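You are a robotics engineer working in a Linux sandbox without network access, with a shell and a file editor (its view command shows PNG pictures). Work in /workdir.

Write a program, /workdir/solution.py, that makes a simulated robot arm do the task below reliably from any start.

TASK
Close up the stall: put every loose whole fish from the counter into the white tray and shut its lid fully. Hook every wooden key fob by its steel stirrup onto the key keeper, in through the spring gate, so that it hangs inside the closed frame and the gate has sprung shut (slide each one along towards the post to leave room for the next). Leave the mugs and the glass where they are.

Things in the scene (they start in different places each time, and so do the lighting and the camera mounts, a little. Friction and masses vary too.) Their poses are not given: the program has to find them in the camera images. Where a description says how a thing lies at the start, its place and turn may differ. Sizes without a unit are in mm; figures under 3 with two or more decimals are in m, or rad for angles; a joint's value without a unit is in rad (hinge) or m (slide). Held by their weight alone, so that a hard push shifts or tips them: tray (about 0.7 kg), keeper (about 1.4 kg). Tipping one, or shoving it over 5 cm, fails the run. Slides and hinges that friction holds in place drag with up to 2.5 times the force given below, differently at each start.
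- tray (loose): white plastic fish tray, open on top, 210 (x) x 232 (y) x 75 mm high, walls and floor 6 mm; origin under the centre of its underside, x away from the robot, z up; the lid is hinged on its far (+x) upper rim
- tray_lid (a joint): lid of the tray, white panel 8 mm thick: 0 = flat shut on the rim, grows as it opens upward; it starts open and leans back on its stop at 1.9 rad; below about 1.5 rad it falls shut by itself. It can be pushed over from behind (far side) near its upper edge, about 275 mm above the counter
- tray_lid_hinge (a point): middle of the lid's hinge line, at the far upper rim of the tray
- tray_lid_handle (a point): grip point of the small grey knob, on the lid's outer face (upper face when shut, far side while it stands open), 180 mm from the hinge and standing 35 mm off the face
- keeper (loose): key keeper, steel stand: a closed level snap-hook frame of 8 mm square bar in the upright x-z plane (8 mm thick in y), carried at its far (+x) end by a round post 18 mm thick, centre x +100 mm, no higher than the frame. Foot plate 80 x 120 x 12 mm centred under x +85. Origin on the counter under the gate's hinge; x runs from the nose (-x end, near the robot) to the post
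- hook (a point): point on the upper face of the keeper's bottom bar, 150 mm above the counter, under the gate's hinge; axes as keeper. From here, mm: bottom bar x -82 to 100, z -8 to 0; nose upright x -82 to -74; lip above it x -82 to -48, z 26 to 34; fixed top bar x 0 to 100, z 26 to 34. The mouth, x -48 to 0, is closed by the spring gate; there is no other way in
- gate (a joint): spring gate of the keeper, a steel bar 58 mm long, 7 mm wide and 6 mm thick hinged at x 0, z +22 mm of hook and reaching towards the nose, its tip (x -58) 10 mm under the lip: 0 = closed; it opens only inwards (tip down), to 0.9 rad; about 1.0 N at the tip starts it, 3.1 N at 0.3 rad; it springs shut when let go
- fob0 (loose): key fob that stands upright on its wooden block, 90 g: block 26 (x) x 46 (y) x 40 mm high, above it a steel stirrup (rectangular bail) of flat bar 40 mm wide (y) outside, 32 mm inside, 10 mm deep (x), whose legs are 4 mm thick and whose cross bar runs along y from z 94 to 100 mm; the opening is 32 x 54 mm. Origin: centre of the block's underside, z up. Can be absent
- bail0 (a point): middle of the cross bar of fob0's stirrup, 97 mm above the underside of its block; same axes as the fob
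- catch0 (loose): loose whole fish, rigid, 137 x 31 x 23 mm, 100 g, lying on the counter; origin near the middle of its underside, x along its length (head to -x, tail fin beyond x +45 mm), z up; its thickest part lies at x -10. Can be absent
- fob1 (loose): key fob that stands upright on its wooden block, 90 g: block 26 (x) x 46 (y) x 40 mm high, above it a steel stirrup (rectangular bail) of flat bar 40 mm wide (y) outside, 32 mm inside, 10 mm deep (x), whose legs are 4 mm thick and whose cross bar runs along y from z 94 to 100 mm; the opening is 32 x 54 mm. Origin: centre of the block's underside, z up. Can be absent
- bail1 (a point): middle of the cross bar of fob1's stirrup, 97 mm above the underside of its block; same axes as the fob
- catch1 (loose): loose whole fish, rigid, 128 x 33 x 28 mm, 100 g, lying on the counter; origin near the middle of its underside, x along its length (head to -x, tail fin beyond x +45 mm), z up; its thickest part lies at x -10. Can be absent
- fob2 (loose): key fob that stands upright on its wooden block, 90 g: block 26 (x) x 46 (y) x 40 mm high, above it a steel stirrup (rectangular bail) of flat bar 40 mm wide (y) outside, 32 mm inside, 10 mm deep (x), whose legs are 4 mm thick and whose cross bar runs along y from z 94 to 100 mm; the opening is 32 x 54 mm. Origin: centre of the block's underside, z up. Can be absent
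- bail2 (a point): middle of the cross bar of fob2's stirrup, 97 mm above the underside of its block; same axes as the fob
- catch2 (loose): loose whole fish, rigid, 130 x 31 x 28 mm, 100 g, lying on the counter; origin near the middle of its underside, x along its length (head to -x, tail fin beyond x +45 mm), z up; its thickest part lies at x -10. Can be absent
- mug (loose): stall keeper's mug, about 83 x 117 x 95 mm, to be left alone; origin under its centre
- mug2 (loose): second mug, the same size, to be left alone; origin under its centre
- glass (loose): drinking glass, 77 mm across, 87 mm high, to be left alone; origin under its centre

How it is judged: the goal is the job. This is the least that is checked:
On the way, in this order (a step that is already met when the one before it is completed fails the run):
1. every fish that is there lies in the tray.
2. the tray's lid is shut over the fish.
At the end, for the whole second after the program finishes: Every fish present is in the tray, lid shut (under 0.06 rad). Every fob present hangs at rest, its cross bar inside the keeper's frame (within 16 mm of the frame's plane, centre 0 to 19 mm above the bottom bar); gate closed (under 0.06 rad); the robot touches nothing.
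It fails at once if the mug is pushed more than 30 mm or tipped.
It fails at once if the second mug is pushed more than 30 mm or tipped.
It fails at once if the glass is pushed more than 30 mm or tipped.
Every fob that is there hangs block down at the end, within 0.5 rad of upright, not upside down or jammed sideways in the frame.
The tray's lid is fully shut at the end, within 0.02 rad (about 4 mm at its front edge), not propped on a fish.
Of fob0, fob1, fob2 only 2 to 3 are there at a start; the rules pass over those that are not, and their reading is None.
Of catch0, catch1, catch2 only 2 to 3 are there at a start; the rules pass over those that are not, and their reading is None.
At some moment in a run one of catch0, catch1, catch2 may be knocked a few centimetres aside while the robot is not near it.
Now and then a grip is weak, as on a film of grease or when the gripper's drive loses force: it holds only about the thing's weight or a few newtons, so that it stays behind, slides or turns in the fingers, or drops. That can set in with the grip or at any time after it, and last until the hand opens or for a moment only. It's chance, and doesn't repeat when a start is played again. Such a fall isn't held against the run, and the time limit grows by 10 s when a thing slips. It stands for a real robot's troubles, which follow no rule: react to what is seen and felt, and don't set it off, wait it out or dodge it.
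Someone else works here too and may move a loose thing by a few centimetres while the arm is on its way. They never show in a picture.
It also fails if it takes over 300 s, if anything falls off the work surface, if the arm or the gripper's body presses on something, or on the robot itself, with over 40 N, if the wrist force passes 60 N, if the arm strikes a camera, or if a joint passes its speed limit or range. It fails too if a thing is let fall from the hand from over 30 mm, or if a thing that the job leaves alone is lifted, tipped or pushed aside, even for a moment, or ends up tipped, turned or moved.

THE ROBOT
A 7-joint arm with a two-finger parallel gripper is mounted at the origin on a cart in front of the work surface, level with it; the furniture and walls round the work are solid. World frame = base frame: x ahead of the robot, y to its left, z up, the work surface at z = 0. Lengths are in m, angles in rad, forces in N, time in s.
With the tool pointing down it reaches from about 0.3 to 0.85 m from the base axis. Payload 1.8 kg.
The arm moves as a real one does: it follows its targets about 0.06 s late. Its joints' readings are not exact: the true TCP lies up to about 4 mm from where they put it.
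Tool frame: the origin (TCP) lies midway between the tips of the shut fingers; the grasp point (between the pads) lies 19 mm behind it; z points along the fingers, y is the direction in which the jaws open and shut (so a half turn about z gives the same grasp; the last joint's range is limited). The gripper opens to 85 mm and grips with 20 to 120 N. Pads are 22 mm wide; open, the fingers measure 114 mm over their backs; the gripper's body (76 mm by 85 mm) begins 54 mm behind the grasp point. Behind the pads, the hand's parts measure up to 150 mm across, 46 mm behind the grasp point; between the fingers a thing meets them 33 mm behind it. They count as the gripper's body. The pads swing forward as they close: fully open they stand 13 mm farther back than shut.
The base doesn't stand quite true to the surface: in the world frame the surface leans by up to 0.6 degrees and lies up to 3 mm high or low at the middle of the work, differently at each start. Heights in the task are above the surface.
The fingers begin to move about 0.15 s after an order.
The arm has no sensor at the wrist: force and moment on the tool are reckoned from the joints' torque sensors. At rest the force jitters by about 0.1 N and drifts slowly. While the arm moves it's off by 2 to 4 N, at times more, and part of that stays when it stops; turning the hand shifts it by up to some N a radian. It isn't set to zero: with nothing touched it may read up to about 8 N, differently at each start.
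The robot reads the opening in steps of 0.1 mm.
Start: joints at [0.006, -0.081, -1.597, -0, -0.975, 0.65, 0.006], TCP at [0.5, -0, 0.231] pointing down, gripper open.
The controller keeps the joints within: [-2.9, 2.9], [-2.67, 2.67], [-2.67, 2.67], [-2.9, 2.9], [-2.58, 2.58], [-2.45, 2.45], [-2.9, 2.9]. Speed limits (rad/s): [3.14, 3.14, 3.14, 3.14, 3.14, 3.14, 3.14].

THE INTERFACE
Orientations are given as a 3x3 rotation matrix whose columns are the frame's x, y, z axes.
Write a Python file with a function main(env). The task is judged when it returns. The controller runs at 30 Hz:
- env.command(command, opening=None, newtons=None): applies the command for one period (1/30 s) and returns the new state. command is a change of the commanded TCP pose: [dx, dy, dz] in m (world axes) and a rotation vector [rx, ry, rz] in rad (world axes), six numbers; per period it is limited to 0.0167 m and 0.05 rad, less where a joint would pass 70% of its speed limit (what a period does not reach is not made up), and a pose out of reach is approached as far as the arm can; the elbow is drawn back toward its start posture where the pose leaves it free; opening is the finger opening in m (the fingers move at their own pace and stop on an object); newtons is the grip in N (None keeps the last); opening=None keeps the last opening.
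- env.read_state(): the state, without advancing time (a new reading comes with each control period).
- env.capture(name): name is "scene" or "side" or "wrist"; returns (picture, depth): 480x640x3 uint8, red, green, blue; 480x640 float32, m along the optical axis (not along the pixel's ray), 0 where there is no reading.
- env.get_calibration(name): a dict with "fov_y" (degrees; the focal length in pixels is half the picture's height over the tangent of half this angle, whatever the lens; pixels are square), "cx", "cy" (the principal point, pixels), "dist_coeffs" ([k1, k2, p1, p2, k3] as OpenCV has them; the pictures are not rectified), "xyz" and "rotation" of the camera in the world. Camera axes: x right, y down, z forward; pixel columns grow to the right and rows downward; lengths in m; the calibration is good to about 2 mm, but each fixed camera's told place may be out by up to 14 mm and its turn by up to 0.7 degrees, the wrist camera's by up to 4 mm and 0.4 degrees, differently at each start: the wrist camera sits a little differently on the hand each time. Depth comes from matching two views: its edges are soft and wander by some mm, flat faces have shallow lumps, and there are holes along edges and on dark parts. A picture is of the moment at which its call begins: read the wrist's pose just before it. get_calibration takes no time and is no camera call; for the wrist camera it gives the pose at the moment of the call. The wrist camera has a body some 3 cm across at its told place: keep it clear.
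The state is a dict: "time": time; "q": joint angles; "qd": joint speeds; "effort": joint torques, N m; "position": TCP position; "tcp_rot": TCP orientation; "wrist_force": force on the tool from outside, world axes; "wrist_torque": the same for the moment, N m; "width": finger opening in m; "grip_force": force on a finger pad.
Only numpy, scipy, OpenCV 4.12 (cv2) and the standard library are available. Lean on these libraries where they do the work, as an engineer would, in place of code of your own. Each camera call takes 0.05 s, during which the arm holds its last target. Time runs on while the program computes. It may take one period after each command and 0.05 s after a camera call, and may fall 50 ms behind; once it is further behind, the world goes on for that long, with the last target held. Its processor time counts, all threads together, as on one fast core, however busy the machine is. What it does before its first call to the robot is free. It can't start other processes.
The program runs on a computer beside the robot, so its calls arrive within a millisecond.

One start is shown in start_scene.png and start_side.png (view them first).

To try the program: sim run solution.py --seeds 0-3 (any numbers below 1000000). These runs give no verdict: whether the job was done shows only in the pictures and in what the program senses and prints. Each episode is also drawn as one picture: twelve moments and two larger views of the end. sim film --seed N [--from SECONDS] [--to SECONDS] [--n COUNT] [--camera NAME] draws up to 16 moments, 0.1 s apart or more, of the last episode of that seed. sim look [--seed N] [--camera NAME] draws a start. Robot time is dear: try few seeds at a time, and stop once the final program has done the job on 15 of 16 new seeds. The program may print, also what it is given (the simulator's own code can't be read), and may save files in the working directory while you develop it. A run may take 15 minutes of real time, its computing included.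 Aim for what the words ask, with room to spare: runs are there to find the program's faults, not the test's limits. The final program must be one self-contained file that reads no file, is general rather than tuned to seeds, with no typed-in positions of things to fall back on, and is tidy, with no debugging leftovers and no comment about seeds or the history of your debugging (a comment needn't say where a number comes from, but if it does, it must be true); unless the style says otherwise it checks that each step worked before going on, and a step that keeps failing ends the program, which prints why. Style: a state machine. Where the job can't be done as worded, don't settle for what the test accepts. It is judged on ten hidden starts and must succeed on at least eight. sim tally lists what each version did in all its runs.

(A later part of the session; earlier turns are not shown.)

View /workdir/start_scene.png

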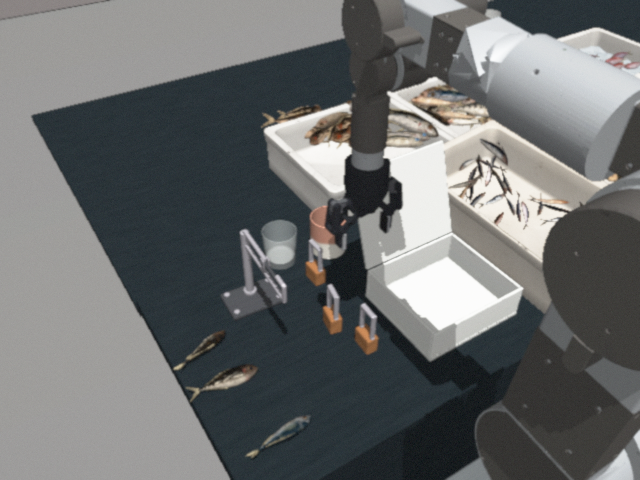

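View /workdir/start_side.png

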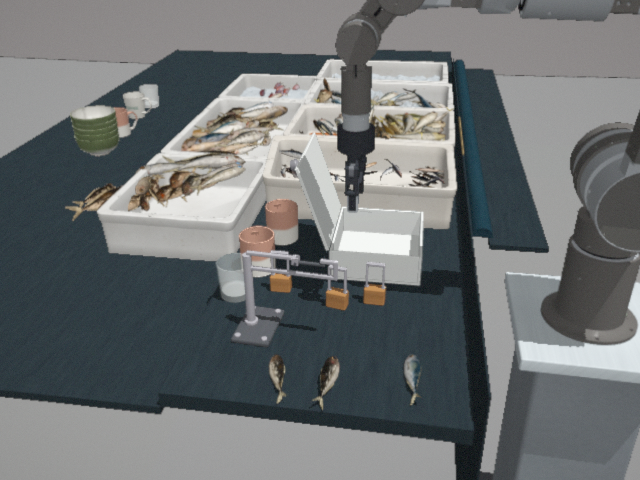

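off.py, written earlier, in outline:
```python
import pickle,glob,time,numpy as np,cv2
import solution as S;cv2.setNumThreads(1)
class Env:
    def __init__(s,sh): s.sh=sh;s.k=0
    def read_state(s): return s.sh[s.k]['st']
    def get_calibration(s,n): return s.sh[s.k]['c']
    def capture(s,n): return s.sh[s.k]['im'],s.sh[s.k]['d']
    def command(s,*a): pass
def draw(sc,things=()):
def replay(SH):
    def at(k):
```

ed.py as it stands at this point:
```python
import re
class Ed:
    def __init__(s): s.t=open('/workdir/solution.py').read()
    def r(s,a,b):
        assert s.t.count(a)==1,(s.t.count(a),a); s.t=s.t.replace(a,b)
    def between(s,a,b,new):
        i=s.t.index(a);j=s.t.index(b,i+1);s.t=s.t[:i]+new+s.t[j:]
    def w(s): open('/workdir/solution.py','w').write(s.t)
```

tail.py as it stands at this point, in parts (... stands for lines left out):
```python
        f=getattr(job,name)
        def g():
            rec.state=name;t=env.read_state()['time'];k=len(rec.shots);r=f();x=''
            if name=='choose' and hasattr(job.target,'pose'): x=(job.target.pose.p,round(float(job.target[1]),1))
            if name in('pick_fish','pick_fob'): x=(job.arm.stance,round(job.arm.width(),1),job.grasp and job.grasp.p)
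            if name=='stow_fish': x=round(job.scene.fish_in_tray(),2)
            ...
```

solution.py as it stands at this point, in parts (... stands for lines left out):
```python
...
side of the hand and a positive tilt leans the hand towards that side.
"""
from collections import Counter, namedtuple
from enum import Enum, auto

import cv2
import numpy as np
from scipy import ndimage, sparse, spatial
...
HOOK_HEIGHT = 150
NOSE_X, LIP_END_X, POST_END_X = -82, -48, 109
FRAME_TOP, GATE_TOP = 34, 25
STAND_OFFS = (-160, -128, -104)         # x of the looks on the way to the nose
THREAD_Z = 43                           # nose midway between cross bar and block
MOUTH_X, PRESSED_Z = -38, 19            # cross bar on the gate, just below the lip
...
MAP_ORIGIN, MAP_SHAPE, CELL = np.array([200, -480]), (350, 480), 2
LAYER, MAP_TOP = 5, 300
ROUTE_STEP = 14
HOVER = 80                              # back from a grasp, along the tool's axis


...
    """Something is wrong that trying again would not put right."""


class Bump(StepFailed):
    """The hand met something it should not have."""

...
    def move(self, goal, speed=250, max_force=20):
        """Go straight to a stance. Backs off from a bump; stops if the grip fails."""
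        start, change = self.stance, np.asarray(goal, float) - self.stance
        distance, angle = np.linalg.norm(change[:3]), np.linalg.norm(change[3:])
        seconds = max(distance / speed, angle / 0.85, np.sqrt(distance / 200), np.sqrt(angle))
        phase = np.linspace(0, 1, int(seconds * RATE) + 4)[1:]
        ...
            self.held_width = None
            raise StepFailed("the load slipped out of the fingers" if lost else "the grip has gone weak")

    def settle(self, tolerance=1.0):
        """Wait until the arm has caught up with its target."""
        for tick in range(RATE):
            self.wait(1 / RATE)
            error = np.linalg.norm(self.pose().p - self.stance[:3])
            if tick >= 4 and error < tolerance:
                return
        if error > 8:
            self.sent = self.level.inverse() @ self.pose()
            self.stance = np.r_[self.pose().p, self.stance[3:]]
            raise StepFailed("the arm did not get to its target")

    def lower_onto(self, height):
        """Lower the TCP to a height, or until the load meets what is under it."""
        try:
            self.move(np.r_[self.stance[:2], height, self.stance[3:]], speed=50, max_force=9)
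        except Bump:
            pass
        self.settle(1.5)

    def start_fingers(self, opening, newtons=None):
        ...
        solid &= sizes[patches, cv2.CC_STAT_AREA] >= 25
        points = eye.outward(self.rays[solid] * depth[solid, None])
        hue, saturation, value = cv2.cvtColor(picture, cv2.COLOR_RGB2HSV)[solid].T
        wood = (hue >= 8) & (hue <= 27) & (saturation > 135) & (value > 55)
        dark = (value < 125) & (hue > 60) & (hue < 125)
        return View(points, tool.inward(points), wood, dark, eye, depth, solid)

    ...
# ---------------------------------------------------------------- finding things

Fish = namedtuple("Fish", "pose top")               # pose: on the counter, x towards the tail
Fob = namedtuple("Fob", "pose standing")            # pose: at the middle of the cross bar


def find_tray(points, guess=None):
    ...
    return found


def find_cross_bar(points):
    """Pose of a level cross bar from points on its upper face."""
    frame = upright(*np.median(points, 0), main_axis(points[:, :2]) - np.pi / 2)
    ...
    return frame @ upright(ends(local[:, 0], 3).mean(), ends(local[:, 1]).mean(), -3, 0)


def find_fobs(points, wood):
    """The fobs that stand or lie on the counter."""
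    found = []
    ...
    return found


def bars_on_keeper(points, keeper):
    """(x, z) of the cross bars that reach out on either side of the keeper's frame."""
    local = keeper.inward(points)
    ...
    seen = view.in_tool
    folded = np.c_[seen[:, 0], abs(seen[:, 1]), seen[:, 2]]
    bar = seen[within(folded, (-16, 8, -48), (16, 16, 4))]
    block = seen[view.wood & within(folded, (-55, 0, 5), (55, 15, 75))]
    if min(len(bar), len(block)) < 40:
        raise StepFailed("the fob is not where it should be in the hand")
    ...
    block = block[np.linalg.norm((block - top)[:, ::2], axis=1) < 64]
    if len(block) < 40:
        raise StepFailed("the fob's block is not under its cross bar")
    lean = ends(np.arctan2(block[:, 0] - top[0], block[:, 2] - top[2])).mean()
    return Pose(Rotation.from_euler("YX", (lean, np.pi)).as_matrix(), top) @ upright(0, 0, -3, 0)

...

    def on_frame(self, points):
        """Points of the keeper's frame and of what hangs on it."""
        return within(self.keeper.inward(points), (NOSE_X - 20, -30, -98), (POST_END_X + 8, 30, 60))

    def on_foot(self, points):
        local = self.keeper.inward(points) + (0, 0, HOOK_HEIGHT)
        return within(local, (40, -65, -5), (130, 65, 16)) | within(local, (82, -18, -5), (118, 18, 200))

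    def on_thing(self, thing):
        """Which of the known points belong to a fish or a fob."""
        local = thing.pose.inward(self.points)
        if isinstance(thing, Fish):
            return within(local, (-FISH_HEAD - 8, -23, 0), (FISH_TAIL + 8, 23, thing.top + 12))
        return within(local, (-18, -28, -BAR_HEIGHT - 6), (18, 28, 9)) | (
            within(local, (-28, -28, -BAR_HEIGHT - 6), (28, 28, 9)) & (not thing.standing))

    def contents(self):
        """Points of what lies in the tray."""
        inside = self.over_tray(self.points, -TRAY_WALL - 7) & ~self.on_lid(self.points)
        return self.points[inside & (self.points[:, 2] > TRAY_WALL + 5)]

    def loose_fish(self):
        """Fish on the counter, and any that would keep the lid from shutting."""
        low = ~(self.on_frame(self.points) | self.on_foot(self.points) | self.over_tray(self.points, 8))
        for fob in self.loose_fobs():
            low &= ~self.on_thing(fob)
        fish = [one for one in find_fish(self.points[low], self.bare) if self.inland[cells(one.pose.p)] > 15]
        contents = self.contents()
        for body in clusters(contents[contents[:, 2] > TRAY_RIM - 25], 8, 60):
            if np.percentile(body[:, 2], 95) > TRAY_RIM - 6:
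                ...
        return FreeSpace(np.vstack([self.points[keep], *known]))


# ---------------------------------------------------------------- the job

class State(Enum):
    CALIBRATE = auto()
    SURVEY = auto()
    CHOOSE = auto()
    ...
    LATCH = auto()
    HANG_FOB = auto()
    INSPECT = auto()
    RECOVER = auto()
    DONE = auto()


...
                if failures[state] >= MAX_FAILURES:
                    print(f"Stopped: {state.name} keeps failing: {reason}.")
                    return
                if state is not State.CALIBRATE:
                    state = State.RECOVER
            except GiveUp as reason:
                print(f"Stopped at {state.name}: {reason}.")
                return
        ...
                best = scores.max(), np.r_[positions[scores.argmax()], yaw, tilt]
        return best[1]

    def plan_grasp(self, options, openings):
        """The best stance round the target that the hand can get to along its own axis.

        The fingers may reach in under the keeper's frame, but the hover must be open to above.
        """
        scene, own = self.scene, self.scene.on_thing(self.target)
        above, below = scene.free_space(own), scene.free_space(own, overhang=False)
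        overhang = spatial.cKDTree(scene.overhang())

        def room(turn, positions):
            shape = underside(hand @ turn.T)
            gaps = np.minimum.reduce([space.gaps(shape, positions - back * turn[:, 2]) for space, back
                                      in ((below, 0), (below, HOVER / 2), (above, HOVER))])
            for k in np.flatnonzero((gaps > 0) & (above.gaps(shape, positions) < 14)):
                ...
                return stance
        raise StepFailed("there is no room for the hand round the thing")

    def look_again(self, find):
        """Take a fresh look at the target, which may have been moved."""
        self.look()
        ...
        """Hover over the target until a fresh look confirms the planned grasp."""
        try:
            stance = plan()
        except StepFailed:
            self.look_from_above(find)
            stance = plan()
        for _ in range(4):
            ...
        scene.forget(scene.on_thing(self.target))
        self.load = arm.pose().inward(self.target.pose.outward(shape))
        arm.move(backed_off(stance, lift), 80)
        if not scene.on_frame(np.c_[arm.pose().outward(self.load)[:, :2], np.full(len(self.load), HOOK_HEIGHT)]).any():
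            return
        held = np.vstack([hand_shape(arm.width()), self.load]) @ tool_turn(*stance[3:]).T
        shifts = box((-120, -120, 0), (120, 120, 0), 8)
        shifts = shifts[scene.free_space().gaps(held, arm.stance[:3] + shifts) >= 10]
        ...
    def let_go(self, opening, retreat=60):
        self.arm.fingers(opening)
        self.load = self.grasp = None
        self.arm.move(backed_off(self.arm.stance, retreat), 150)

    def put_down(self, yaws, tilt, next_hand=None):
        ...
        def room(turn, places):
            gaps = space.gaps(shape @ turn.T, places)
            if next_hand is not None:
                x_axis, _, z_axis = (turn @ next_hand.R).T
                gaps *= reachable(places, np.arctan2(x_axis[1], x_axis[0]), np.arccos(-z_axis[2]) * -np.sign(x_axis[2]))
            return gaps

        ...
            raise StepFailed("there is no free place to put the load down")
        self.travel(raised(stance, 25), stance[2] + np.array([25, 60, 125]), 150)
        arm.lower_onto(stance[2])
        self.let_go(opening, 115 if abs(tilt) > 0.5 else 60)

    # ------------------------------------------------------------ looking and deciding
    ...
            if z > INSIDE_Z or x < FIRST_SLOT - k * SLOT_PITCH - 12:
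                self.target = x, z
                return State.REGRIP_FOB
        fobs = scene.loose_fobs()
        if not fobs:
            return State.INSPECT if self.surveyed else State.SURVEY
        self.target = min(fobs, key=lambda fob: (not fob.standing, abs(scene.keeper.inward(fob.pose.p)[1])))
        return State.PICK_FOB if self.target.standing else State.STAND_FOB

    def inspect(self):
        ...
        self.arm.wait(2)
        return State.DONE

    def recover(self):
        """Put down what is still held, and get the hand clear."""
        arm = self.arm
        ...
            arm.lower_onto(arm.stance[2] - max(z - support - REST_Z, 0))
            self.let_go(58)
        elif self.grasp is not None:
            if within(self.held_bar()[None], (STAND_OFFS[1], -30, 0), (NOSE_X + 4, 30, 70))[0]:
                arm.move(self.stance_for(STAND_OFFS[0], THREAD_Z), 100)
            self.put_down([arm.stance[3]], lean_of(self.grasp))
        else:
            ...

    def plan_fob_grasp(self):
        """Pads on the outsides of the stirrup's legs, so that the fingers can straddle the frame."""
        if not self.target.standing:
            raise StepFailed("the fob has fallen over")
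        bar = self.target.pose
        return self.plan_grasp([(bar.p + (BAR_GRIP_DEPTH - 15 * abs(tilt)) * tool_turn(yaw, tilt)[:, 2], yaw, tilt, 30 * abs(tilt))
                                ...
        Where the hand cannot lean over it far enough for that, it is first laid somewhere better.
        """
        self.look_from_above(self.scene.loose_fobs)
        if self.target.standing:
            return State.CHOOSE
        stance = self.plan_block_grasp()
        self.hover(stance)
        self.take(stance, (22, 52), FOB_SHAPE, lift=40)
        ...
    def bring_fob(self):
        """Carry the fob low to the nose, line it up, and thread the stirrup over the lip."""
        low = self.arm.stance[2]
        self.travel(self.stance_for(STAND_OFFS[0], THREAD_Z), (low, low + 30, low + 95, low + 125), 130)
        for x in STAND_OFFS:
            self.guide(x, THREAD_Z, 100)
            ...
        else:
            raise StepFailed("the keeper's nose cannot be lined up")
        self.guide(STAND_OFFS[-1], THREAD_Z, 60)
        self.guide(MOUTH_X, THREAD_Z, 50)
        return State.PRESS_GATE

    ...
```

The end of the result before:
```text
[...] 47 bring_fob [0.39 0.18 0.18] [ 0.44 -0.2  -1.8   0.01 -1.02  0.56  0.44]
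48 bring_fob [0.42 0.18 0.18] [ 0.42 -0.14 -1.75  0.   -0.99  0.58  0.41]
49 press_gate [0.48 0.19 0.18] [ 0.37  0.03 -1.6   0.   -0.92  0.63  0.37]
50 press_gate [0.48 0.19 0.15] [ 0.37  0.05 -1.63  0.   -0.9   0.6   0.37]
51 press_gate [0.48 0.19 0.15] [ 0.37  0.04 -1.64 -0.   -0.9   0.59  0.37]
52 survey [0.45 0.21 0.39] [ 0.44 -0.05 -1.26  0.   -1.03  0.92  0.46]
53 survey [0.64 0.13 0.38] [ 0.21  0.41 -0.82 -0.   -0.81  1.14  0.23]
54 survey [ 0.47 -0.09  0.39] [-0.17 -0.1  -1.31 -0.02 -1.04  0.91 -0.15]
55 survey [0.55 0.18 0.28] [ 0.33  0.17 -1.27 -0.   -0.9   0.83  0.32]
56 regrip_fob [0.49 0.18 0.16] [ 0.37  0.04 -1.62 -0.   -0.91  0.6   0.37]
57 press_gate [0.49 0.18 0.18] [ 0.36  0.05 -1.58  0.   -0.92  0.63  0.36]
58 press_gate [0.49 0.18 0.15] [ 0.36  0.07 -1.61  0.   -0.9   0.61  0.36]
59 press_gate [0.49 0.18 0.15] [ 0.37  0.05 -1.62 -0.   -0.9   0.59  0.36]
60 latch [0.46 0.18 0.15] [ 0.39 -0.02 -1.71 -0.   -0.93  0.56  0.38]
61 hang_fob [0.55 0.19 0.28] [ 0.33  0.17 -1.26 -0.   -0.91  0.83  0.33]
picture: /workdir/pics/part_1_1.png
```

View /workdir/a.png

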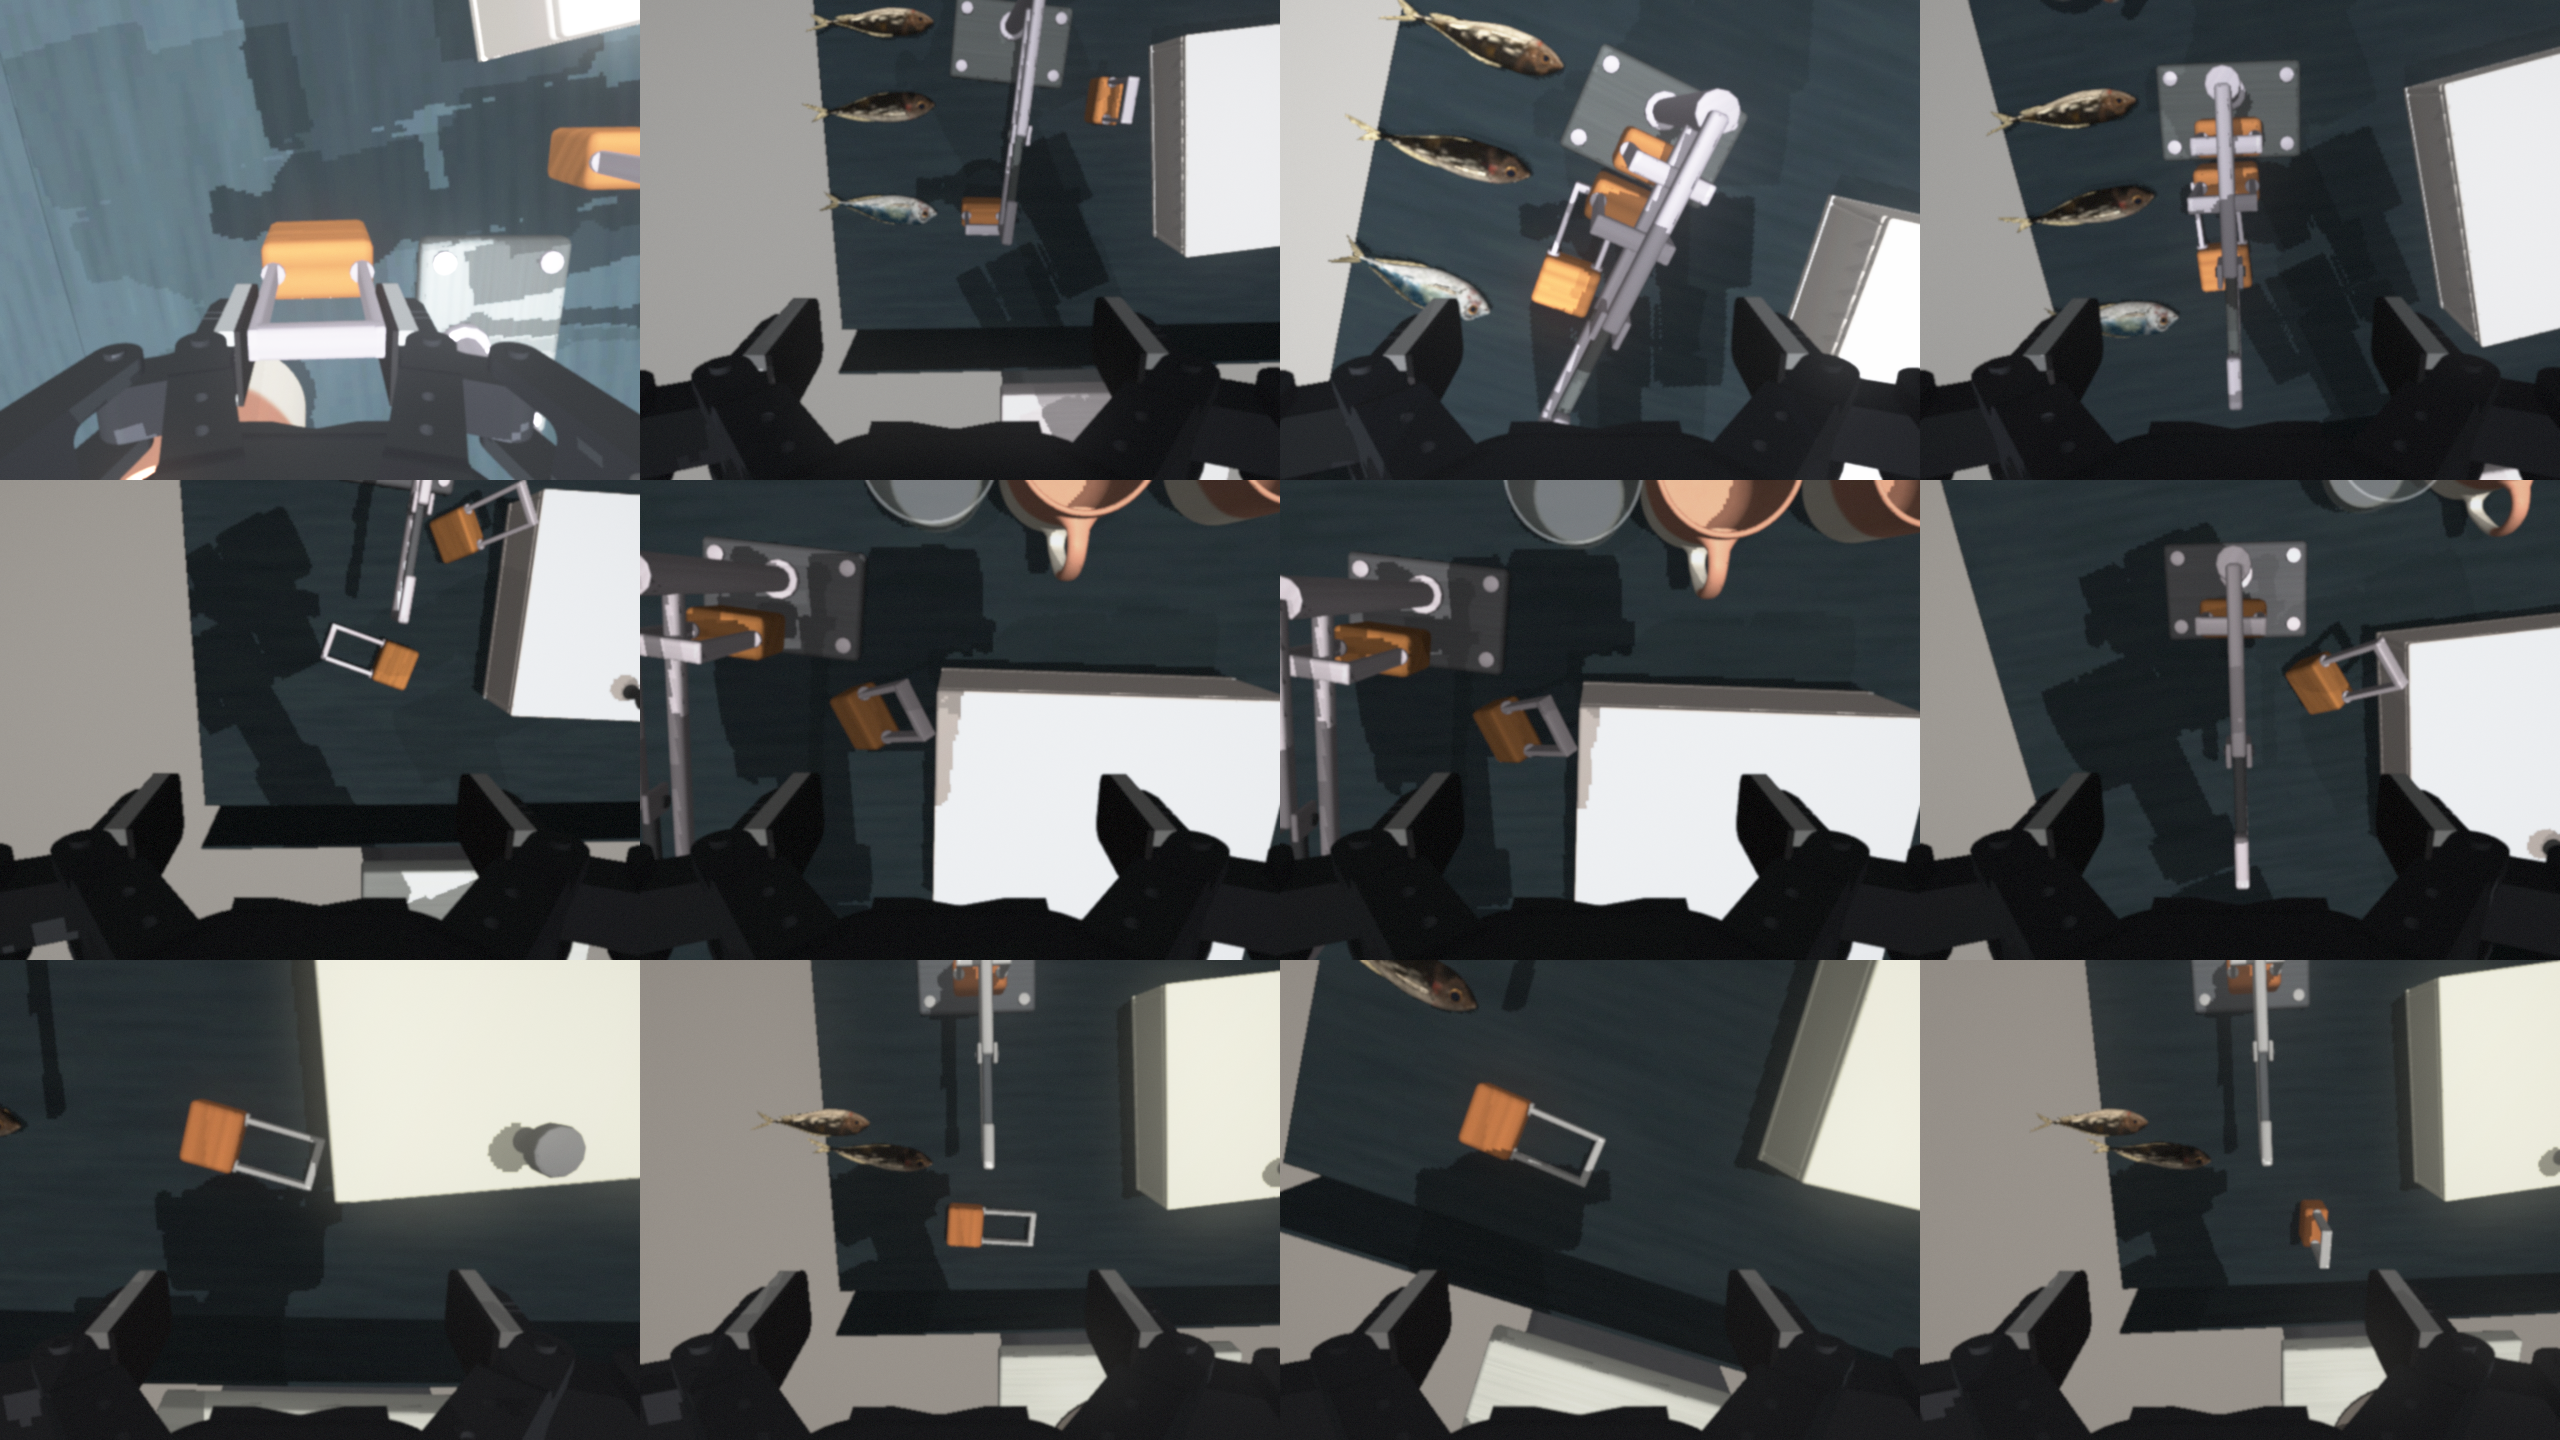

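View /workdir/pics/part_1_1.png

```bash
cd /workdir; python3 -c "
from off import *
A=load(35410);j,at=replay(A)
for k in (13,21,30):
  v=at(k);hsv=cv2.cvtColor(A[k]['im'],cv2.COLOR_RGB2HSV);print(hsv[280,320],hsv[260,320],hsv[235,320],v.wood.sum())
print(cv2.cvtColor(A[13]['im'],cv2.COLOR_RGB2HSV)[410,280])
B=load(36740);h=cv2.cvtColor(B[51]['im'],cv2.COLOR_RGB2HSV);print(h[20,400],h[10,450],h[80,430],h[40,440],h[250,220],h[270,240])
for tag in (35410,36740,36738,33440):
  B=load(tag);j,at=replay(B);k=4;v=at(k);h=cv2.cvtColor(B[k]['im'],cv2.COLOR_RGB2HSV)[v.solid];P=v.points
  m=(P[:,0]>690)&(P[:,2]>50)&(P[:,2]<100)&(h[:,1]>60)&(h[:,0]<30);print('mug',np.percentile(h[m],(5,50,95,99),axis=0).T.ravel())
  m=(P[:,0]<680)&(P[:,1]<130)&(P[:,2]>20)&(P[:,2]<43)&(h[:,1]>80)&(h[:,0]<30);print('wood',np.percentile(h[m],(1,5,50,95),axis=0).T.ravel())
"
```

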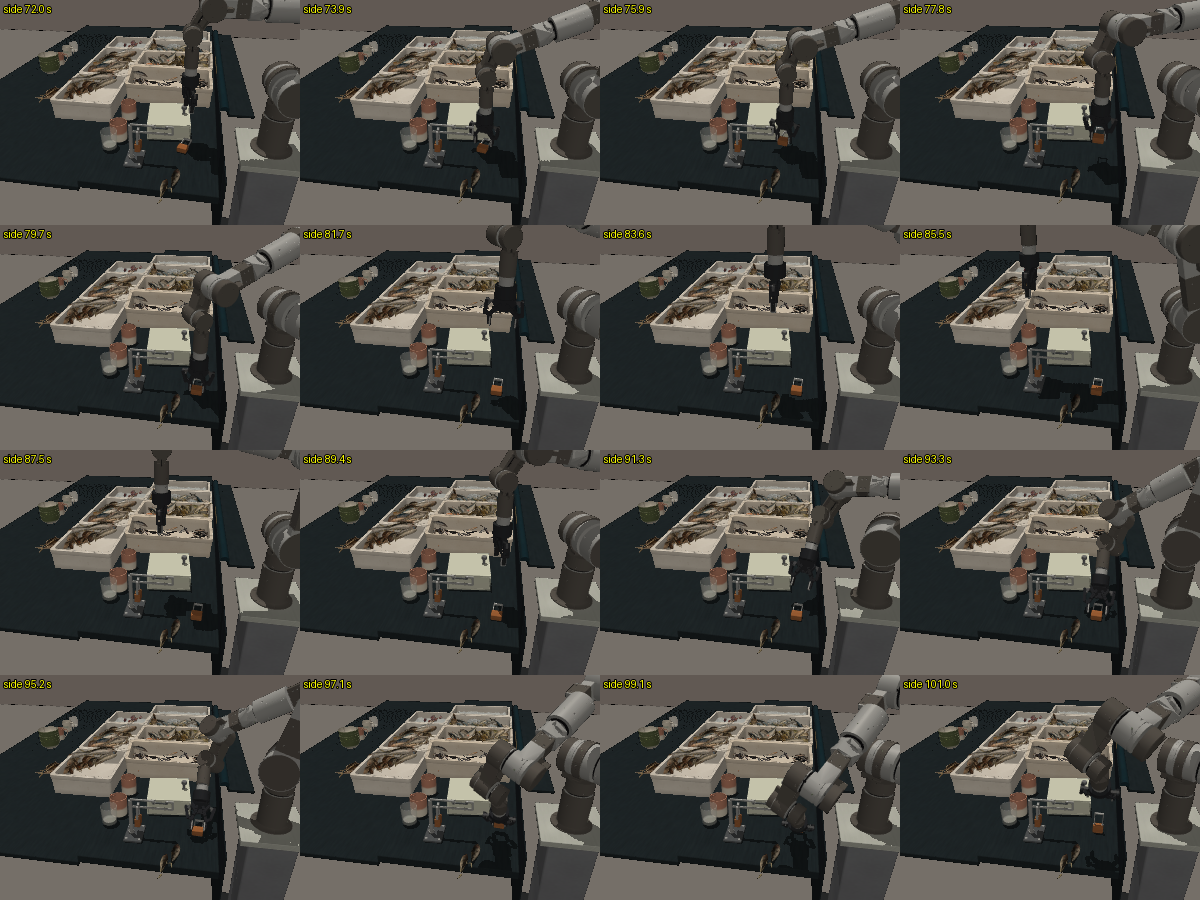

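```text
[ 18 118 252] [ 16 125 249] [ 13 136 200] 1302
[ 13 142 188] [ 13 145 172] [ 13 140 124] 5167
[ 13 145 186] [ 13 142 179] [ 13 143 121] 5571
[ 13  40 227]
[ 12  90 235] [  9 108 158] [  9 106 199] [  9 110 156] [ 14 163 108] [ 14 160  99]
mug [  7.   8.  10.  10.  92. 100. 107. 110.  72.  83. 221. 226.]
wood [ 11.    12.    13.    14.    98.84 126.   146.   152.    59.    66.   110.   201.8 ]
mug [  7.   9.  11.  11.  99. 108. 116. 120.  62.  67. 205. 225.]
wood [ 10.    12.    13.    14.    88.43 119.3  158.   167.85  49.43  51.   108.   171.  ]
mug [  8.   9.  10.  10. 100. 106. 111. 112.  90.  96. 220. 228.]
wood [ 10.    11.    12.    13.   111.54 132.   151.   161.    76.    80.   108.   183.  ]
mug [  7.    9.   10.   11.   95.  101.  105.  108.   86.   93.  222.  237.1]
wood [  8.     8.    14.    15.    91.69  99.   145.   156.    63.    66.    76.    91.  ]
```

```bash
cd /workdir; python3 - <<'E'
from ed import *
e=Ed()
e.r('''class Bump(StepFailed):''','''class NoRoom(StepFailed):
    """The hand cannot get round the thing where it lies."""


class Bump(StepFailed):''')
e.r("STAND_OFFS = (-160, -128, -104)         # x of the looks on the way to the nose","FAR_STAND_OFF, NEAR_STAND_OFF = -158, -112  # x of the two looks on the way to the nose")
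# arm
e.between("    def send(","    def move(",'''    def send(self, stance, share=1):
        """Command a stance, or a share of the way to it."""
        goal = self.level.inverse() @ tool_pose(stance)
        shift = share * (goal.p - self.sent.p)
        turn = share * Rotation.from_matrix(goal.R @ self.sent.R.T).as_rotvec()
        self.env.command(np.r_[shift / 1000, turn])
        self.sent = Pose(Rotation.from_rotvec(turn).as_matrix() @ self.sent.R, self.sent.p + shift)
        self.stance = stance

''')
e.r("np.linalg.norm(change[:3]), np.linalg.norm(change[3:])","np.linalg.norm(change[:3]), np.linalg.norm(change[3:] * (1, 2))")
e.between("    def settle(","    def lower_onto",'''    def settle(self, tolerance=1.0):
        """Wait until the arm has caught up with its target, making up what the controller dropped."""
        goal = tool_pose(self.stance)
        for _ in range(3):
            for tick in range(RATE):
                self.wait(1 / RATE)
                error = goal.inverse() @ self.pose()
                if (tick >= 4 and np.linalg.norm(error.p) < tolerance
                        and Rotation.from_matrix(error.R).magnitude() < 0.012):
                    return
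            self.sent = self.level.inverse() @ self.pose()
            if np.linalg.norm(error.p) > 25:
                break
            for ticks_left in range(12, 0, -1):
                self.send(self.stance, 1 / ticks_left)
        self.stance = np.r_[self.pose().p, self.stance[3:]]
        raise StepFailed("the arm did not get to its target")

''')
e.r("        wood = (hue >= 8) & (hue <= 27) & (saturation > 135) & (value > 55)\n",
"        washed_out = (hue >= 13) & (saturation > 95) & (value > 195)\n        wood = (hue >= 9) & (hue <= 27) & (value > 50) & ((saturation > 130) | washed_out)\n")
e.between("    block = seen[view.wood &","    lean = ends(",'''    if len(bar) < 40:
        raise StepFailed("the fob is not in the hand")
    bar = bar[bar[:, 2] < np.percentile(bar[:, 2], 20) + 2.5]
    top = np.array([ends(bar[:, 0], 2).mean(), 0, np.median(bar[:, 2])])
    block = seen[within(folded, (-55, 7, top[2] + 42), (55, 14, top[2] + 63))]
    block = block[abs(np.linalg.norm((block - top)[:, ::2], axis=1) - 60.5) < 2.5]
    if len(block) < 40:
        raise StepFailed("the fob's block is not under its cross bar")
''')
e.r('''Fob = namedtuple("Fob", "pose standing")            # pose: at the middle of the cross bar
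''','''Fob = namedtuple("Fob", "pose posture")             # pose: at the middle of the cross bar
Posture = Enum("Posture", "STANDING LYING ASKEW")   # of an askew fob, only the block's place is known
''')
e.between("def find_fobs(","def bars_on_keeper",'''def standing_fob(centre, others):
    """The fob whose cross bar is above a block, or None."""
    bar = others[(np.linalg.norm(others[:, :2] - centre, axis=1) < 36) & (abs(others[:, 2] - BAR_HEIGHT - 2) < 5)]
    if len(bar) < 12:
        return None
    frame = upright(*np.median(bar, 0), main_axis(bar[:, :2]) - np.pi / 2)
    depth, length, _ = np.transpose([ends(axis, 2) for axis in frame.inward(bar).T], (0, 1))
    pose = frame @ upright(depth.mean(), length.mean(), -3, 0)
    if np.ptp(depth) < 18 and 22 < np.ptp(length) < 50 and abs(pose.inward((*centre, 0))[0]) < 14:
        return Fob(pose, Posture.STANDING)
    return None


def lying_fob(face, others):
    """The fob whose block has this upper face and whose stirrup lies beside it, or None."""
    centre, size, angle = cv2.minAreaRect(face[:, :2].astype(np.float32))
    plane = fit_plane(face)
    if min(size) < 20 or max(size) < 33 or np.linalg.norm(plane[:2]) > 0.3:
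        return None
    normal = np.r_[-plane[:2], 1] / np.linalg.norm(np.r_[plane[:2], 1])
    depth = 23 if np.median(face[:, 2]) > 41 else 13
    middle = np.r_[centre, plane @ (*centre, 1)] - depth * normal
    best = 40, None
    for heading in np.radians(angle) + np.arange(4) * np.pi / 2:
        axis = np.cross((-np.sin(heading), np.cos(heading), 0), normal)
        axis /= np.linalg.norm(axis)
        frame = Pose(np.c_[-normal, np.cross(normal, axis), axis], middle)
        stirrup = within(frame.inward(others), (-depth, -23, 26), (-depth + 14, 23, 83)).sum()
        if stirrup > best[0]:
            best = stirrup, Fob(frame @ upright(0, 0, BAR_HEIGHT - 20, 0), Posture.LYING)
    return best[1]


def find_fobs(points, wood):
    """The fobs on the counter, by their wooden blocks."""
    found = []
    for block in clusters(points[wood & (points[:, 2] > 16)], 10, 60):
        centre, size, _ = cv2.minAreaRect(block[:, :2].astype(np.float32))
        top = np.percentile(block[:, 2], 90)
        if max(size) > 68 or top > 62:
            continue
        others = points[~wood & (np.linalg.norm(points[:, :2] - centre, axis=1) < 90)]
        fob = standing_fob(centre, others)
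        if fob is None and len(thinned(block, 2)) > 220:
            fob = (lying_fob(block[block[:, 2] > top - 7], others)
                   or Fob(upright(*centre, BAR_HEIGHT, 0), Posture.ASKEW))
        if fob is not None and all(np.linalg.norm(fob.pose.p - other.pose.p) > 20 for other in found):
            found.append(fob)
    return found


''')
e.between("def find_cross_bar(","def standing_fob","")
e.r("depth, length, _ = np.transpose([ends(axis, 2) for axis in frame.inward(bar).T], (0, 1))","depth, length, _ = (ends(axis, 2) for axis in frame.inward(bar).T)")
e.r('''        return within(self.keeper.inward(points), (NOSE_X - 20, -30, -98), (POST_END_X + 8, 30, 60))
''','''        local = self.keeper.inward(points)
        mask = within(local, (NOSE_X - 20, -30, -42), (POST_END_X + 8, 30, 60))
        for x, z in self.bars:
            mask |= within(local, (x - 22, -34, z - BAR_HEIGHT - 6), (x + 22, 34, z))
        return mask
''')
e.between("        return within(local, (-18, -28, -BAR_HEIGHT - 6)","\n\n    def contents",'''        half_depth = 18 if thing.posture is Posture.STANDING else 30
        return within(local, (-half_depth, -29, -BAR_HEIGHT - 6), (half_depth, 29, 9))''')
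e.r('''        for fob in self.loose_fobs():
            low &= ~self.on_thing(fob)
''','''        for fob in self.loose_fobs():
            if fob.posture is not Posture.ASKEW:
                low &= ~self.on_thing(fob)
''')
e.r('''

# ---------------------------------------------------------------- the job
''','''

class Approach:
    """Room for the hand near one thing, where it may reach in under the keeper's frame."""

    def __init__(self, scene, thing):
        own = scene.on_thing(thing)
        self.above, self.below = scene.free_space(own), scene.free_space(own, overhang=False)
        self.overhang = spatial.cKDTree(scene.overhang())

    def gaps_at(self, shape, positions):
        """Room round a shape (turned as it will be) at each position."""
        low = underside(shape)
        gaps = self.below.gaps(low, positions)
        for k in np.flatnonzero((gaps > 0) & (self.above.gaps(low, positions) < 14)):
            gaps[k] = min(gaps[k], self.overhang.query(shape + positions[k], distance_upper_bound=14)[0].min())
        return gaps

    def gaps_on_the_way(self, hand, turn, positions):
        """Room for the hand to come down to its hover, and along its own axis to each position."""
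        shape, back = hand @ turn.T, -HOVER * turn[:, 2]
        low = underside(shape)
        return np.minimum.reduce([self.gaps_at(shape, positions), self.below.gaps(low, positions + back / 2),
                                  self.above.gaps(low, positions + back)])


# ---------------------------------------------------------------- the job
''')
e.between("    def plan_grasp(","    def look_again",'''    def plan_grasp(self, options, openings):
        """The best stance round the target, with the widest of the openings that has room."""
        approach = Approach(self.scene, self.target)
        for opening in openings:
            room = partial(approach.gaps_on_the_way, hand_shape(opening))
            stance = self.best_stance(room, options, roomy=13, least=4)
            if stance is not None:
                self.arm.start_fingers(opening)
                return stance
        raise NoRoom("there is no room for the hand round the thing")

''')
e.r("from enum import Enum, auto\n","from enum import Enum, auto\nfrom functools import partial\n")
e.r('''        except StepFailed:
            self.look_from_above(find)''','''        except NoRoom:
            self.look_from_above(find)''')
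e.r('''                if state is not State.CALIBRATE:
                    state = State.RECOVER
''','''                if state is not State.CALIBRATE:
                    state = State.NUDGE if isinstance(reason, NoRoom) else State.RECOVER
''')
e.r("    RECOVER = auto()\n","    NUDGE = auto()\n    RECOVER = auto()\n")
e.between("        if not scene.on_frame(np.c_","        held = np.vstack",'''        if not within(scene.keeper.inward(arm.pose().outward(self.load)), (NOSE_X - 10, -14), (POST_END_X, 14)).any():
            return
''')
e.r("np.arccos(-z_axis[2]) * -np.sign(x_axis[2]))","-np.arcsin(x_axis[2]))")
e.r("x_axis, _, z_axis = (turn @ next_hand.R).T","x_axis = turn @ next_hand.R[:, 0]")
e.r("key=lambda fob: (not fob.standing, abs(","key=lambda fob: abs(")
e.r("abs(scene.keeper.inward(fob.pose.p)[1])))","abs(scene.keeper.inward(fob.pose.p)[1]))")
e.r("if self.target.standing else State.STAND_FOB","if self.target.posture is Posture.STANDING else State.STAND_FOB")
e.r('''        fobs = scene.loose_fobs()
        if not fobs:''','''        fobs = scene.loose_fobs()
        if len(scene.bars) + sum(fob.posture is not Posture.ASKEW for fob in fobs) >= self.fob_count:
            fobs = [fob for fob in fobs if fob.posture is not Posture.ASKEW]
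        if not fobs:''')
e.r("        if not self.target.standing:\n","        if self.target.posture is not Posture.STANDING:\n")
e.r('''        if self.target.standing:
            return State.CHOOSE
''','''        if self.target.posture is Posture.STANDING:
            return State.CHOOSE
        if self.target.posture is Posture.ASKEW:
            raise NoRoom("the fob leans on something")
''')
e.r("(STAND_OFFS[1], -30, 0)","(FAR_STAND_OFF + 10, -30, 0)")
e.r("arm.move(self.stance_for(STAND_OFFS[0], THREAD_Z), 100)","arm.move(self.stance_for(FAR_STAND_OFF, THREAD_Z), 100)")
e.between("        self.travel(self.stance_for(STAND_OFFS[0]","        self.guide(MOUTH_X, THREAD_Z, 50)",'''        self.travel(self.stance_for(FAR_STAND_OFF, THREAD_Z), low + np.array([0, 30, 95, 125]), 130)
        self.track_keeper(self.check_grasp())
        for _ in range(4):
            self.guide(NEAR_STAND_OFF, THREAD_Z, 100)
            if self.track_keeper(self.check_grasp()) < 5:
                break
        else:
            raise StepFailed("the keeper's nose cannot be lined up")
        self.guide(NOSE_X - 20, THREAD_Z, 60)
''')
e.r('''    def recover(self):''','''    def nudge(self):
        """Push a thing that cannot be grasped out into the open, low down, with the shut fingers."""
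        arm, scene = self.arm, self.scene
        self.surveyed = False
        body = scene.points[scene.on_thing(self.target) & within(scene.points[:, 2:], (10,), (50,))]
        if isinstance(self.target, Fob):
            block = self.target.pose.outward((0, 0, 20 - BAR_HEIGHT))
            body = body[np.linalg.norm(body[:, :2] - block[:2], axis=1) < 32]
        if len(body) < 30:
            raise StepFailed("the thing is no longer where it was seen")
        centre = np.r_[body[:, :2].mean(0), 0]
        approach, hand, best = Approach(scene, self.target), hand_shape(0), (-np.inf, None, None)
        for heading in np.arange(-np.pi, np.pi, np.pi / 8):
            frame = upright(*centre, heading)
            ahead, aside, _ = frame.inward(body).T
            start = frame.outward((np.min(ahead[abs(aside) < 18], initial=-13) - 20, 0, 0))
            end = frame.outward((NUDGE_LENGTH, 0, 0))
            if scene.inland[cells(end)] < 70 or approach.below.gaps(np.array([[0, 0, 22]]), np.linspace(centre, end, 4)[1:]).min() < 22:
                continue
            gain = min(approach.above.gaps(np.array([[0, 0, 22]]), end)[0], 70)
            for side, lean in product((-1, 1), (0, 0.4, 0.75)):
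                yaw, tilt = wrap(heading + np.pi * (side > 0)), side * lean
                turn = tool_turn(yaw, tilt)
                path = start + (0, 0, 7 + 8 * lean) + np.outer(np.linspace(0, NUDGE_LENGTH + 10, 5), frame.R[:, 0])
                score = gain - 10 * lean - abs(yaw - arm.stance[3])
                if (score > best[0] and reachable(path, yaw, tilt).all()
                        and approach.gaps_on_the_way(hand, turn, path[:1])[0] >= 5
                        and approach.gaps_at(hand @ turn.T, path[1:]).min() >= 5):
                    best = score, np.r_[path[0], yaw, tilt], np.r_[path[-1], yaw, tilt]
        _, start, end = best
        if start is None:
            raise StepFailed("there is no way to push the thing clear")
        arm.start_fingers(0, 30)
        self.hover(start)
        arm.move(start, 80, max_force=10)
        arm.move(end, 50, max_force=10)
        arm.move(start, 120)
        arm.move(backed_off(start, HOVER), 150)
        return State.SURVEY

    def recover(self):''')
e.r("from functools import partial\n","from functools import partial\nfrom itertools import product\n")
e.r("HOVER = 80 ","NUDGE_LENGTH = 65\nHOVER = 80 ")
e.r("        self.let_go(opening, 115","        self.let_go(opening, 115")
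e.r('''        self.arm.move(backed_off(self.arm.stance, retreat), 150)''','''        self.arm.move(backed_off(self.arm.stance, retreat), 150)''')
e.w()
s=open('tail.py').read().replace("round(float(job.target[1]),1)","job.target[1]");open('tail.py','w').write(s)
E
grep -n "STAND_OFFS\|\.standing" solution.py
cat > t2.py <<'E'
from off import *
def st(j,at,A,ks,bars,name):
    sc=j.scene;sc.clear();sc.lid_open=False;sc.bars=bars
    for k in range(3,6): sc.add(at(k))
    sc.clear()
    for k in ks: sc.add(at(k))
    sc.find_edges();fo=sc.loose_fobs();print(name,[(f.pose.p,f.posture.name) for f in fo])
    for j.target in fo:
        t=time.time()
        try:
            if j.target.posture.name=='ASKEW': raise S.NoRoom
            print('  grasp',j.plan_fob_grasp() if j.target.posture.name=='STANDING' else j.plan_block_grasp())
        except S.NoRoom:
            j.hover=lambda s:print('  nudge from',s);j.arm.move=lambda *a,**k:0
            try: j.nudge()
            except S.StepFailed as e: print('  ',e)
        print('   t',round(time.time()-t,2))
    return draw(sc,[f.pose for f in fo])
A=load(35410);j,at=replay(A);V=[st(j,at,A,range(24,28),[],'stand under nose'),st(j,at,A,range(52,57),[(67,3),(34,3)],'lying under')]
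for k in (13,21,22,30,33,34,35):
  try: g=S.fob_in_hand(at(k));print(k,g.p,S.lean_of(g))
  except S.StepFailed as e: print(k,e)
A=load(36740);j,at=replay(A);V+=[st(j,at,A,range(47,52),[(66,3)],'leaning'),st(j,at,A,range(28,33),[],'two')]
for tag in (35410,36740,36738,33440):
  A=load(tag);j,at=replay(A);j.scene.bare[:]=1;j.scene.find_edges();o=[]
  for k in range(3,30):
    v=at(k)
    if j.scene.keeper: j.scene.clear();j.scene.add(v);o.append(''.join(f.posture.name[0] for f in j.scene.loose_fobs()))
  print(tag,o)
cv2.imwrite('a.png',np.vstack([np.hstack(V[:2]),np.hstack(V[2:])]))
E
OPENBLAS_NUM_THREADS=1 python3 t2.py
```

View /workdir/a.png

```text
stand under nose [(array([396.29, 182.94,  96.4 ]), 'STANDING'), (array([519.22,  56.76,  96.81]), 'STANDING'), (array([662.8 ,  48.11,  95.03]), 'STANDING')]
  nudge from [382.27 135.03  13.    -1.96   0.75]
   t 0.89
  grasp [519.22  56.76  73.81   1.51   0.  ]
   t 0.23
  grasp [662.8   48.11  72.03   1.55   0.  ]
   t 0.23
lying under [(array([518.31, 179.98,  13.34]), 'LYING')]
  nudge from [445.61 224.61  13.     1.57   0.75]
   t 0.78
13 [ -0.08   0.   -23.82] 0.0019450482644643716
21 [ -0.09   0.   -19.56] -0.0006774812541959635
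22 [  0.03   0.   -19.59] -0.004771961657999202
30 [ -0.06   0.   -24.04] 0.0013786031792022563
33 [  0.07   0.   -23.98] 0.0012264520453433292
34 [  0.05   0.   -24.04] -0.004359889433958709
35 [ -2.15   0.   -13.74] -0.08362255105706556
leaning [(array([562.55,  67.14,  97.  ]), 'ASKEW')]
   there is no way to push the thing clear
   t 0.36
two [(array([454.36, 201.15,  11.5 ]), 'LYING'), (array([564.42,  68.74,  97.  ]), 'ASKEW')]
  grasp [426.38 124.65  12.     1.22   0.8 ]
   t 0.27
   there is no way to push the thing clear
   t 0.41
35410 ['SSS', 'SS', 'SS', 'SSS', 'SS', 'SS', 'AS', 'A', 'SS', 'SSS', 'SS', 'SS', 'SS', 'SS', 'S', '', '', '', 'AS', 'SS', 'SS', 'S', 'AS', 'A']
36740 ['', '', 'LS', 'LS', 'LS', 'A', '', '', 'AA', '', '', 'LS', 'LS', 'LS', 'LS', 'LS', 'LS', 'LS', 'LS', 'LS', 'LS', 'LA', 'LL', 'LA']
36738 ['SS', 'SS', 'SS', 'SS', 'SA', 'SS', 'SA', 'A', '', 'A', 'LA', 'LS', 'LS', 'AS', 'AS', '', 'L', 'L', 'L', 'L', 'L', 'L', 'L', 'L']
33440 ['SS', 'SS', 'SS', 'SS', 'SS', 'SS', 'SS', 'AA', 'SL', 'SS', 'SS', 'SS', 'SA', '', '', '', '', 'S', 'S', 'S', 'S', 'S', 'S', 'S']
/workdir/solution.py:686: RuntimeWarning: overflow encountered in multiply
  self.inland = CELL * cv2.distanceTransform(counter, cv2.DIST_L2, 3)
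```

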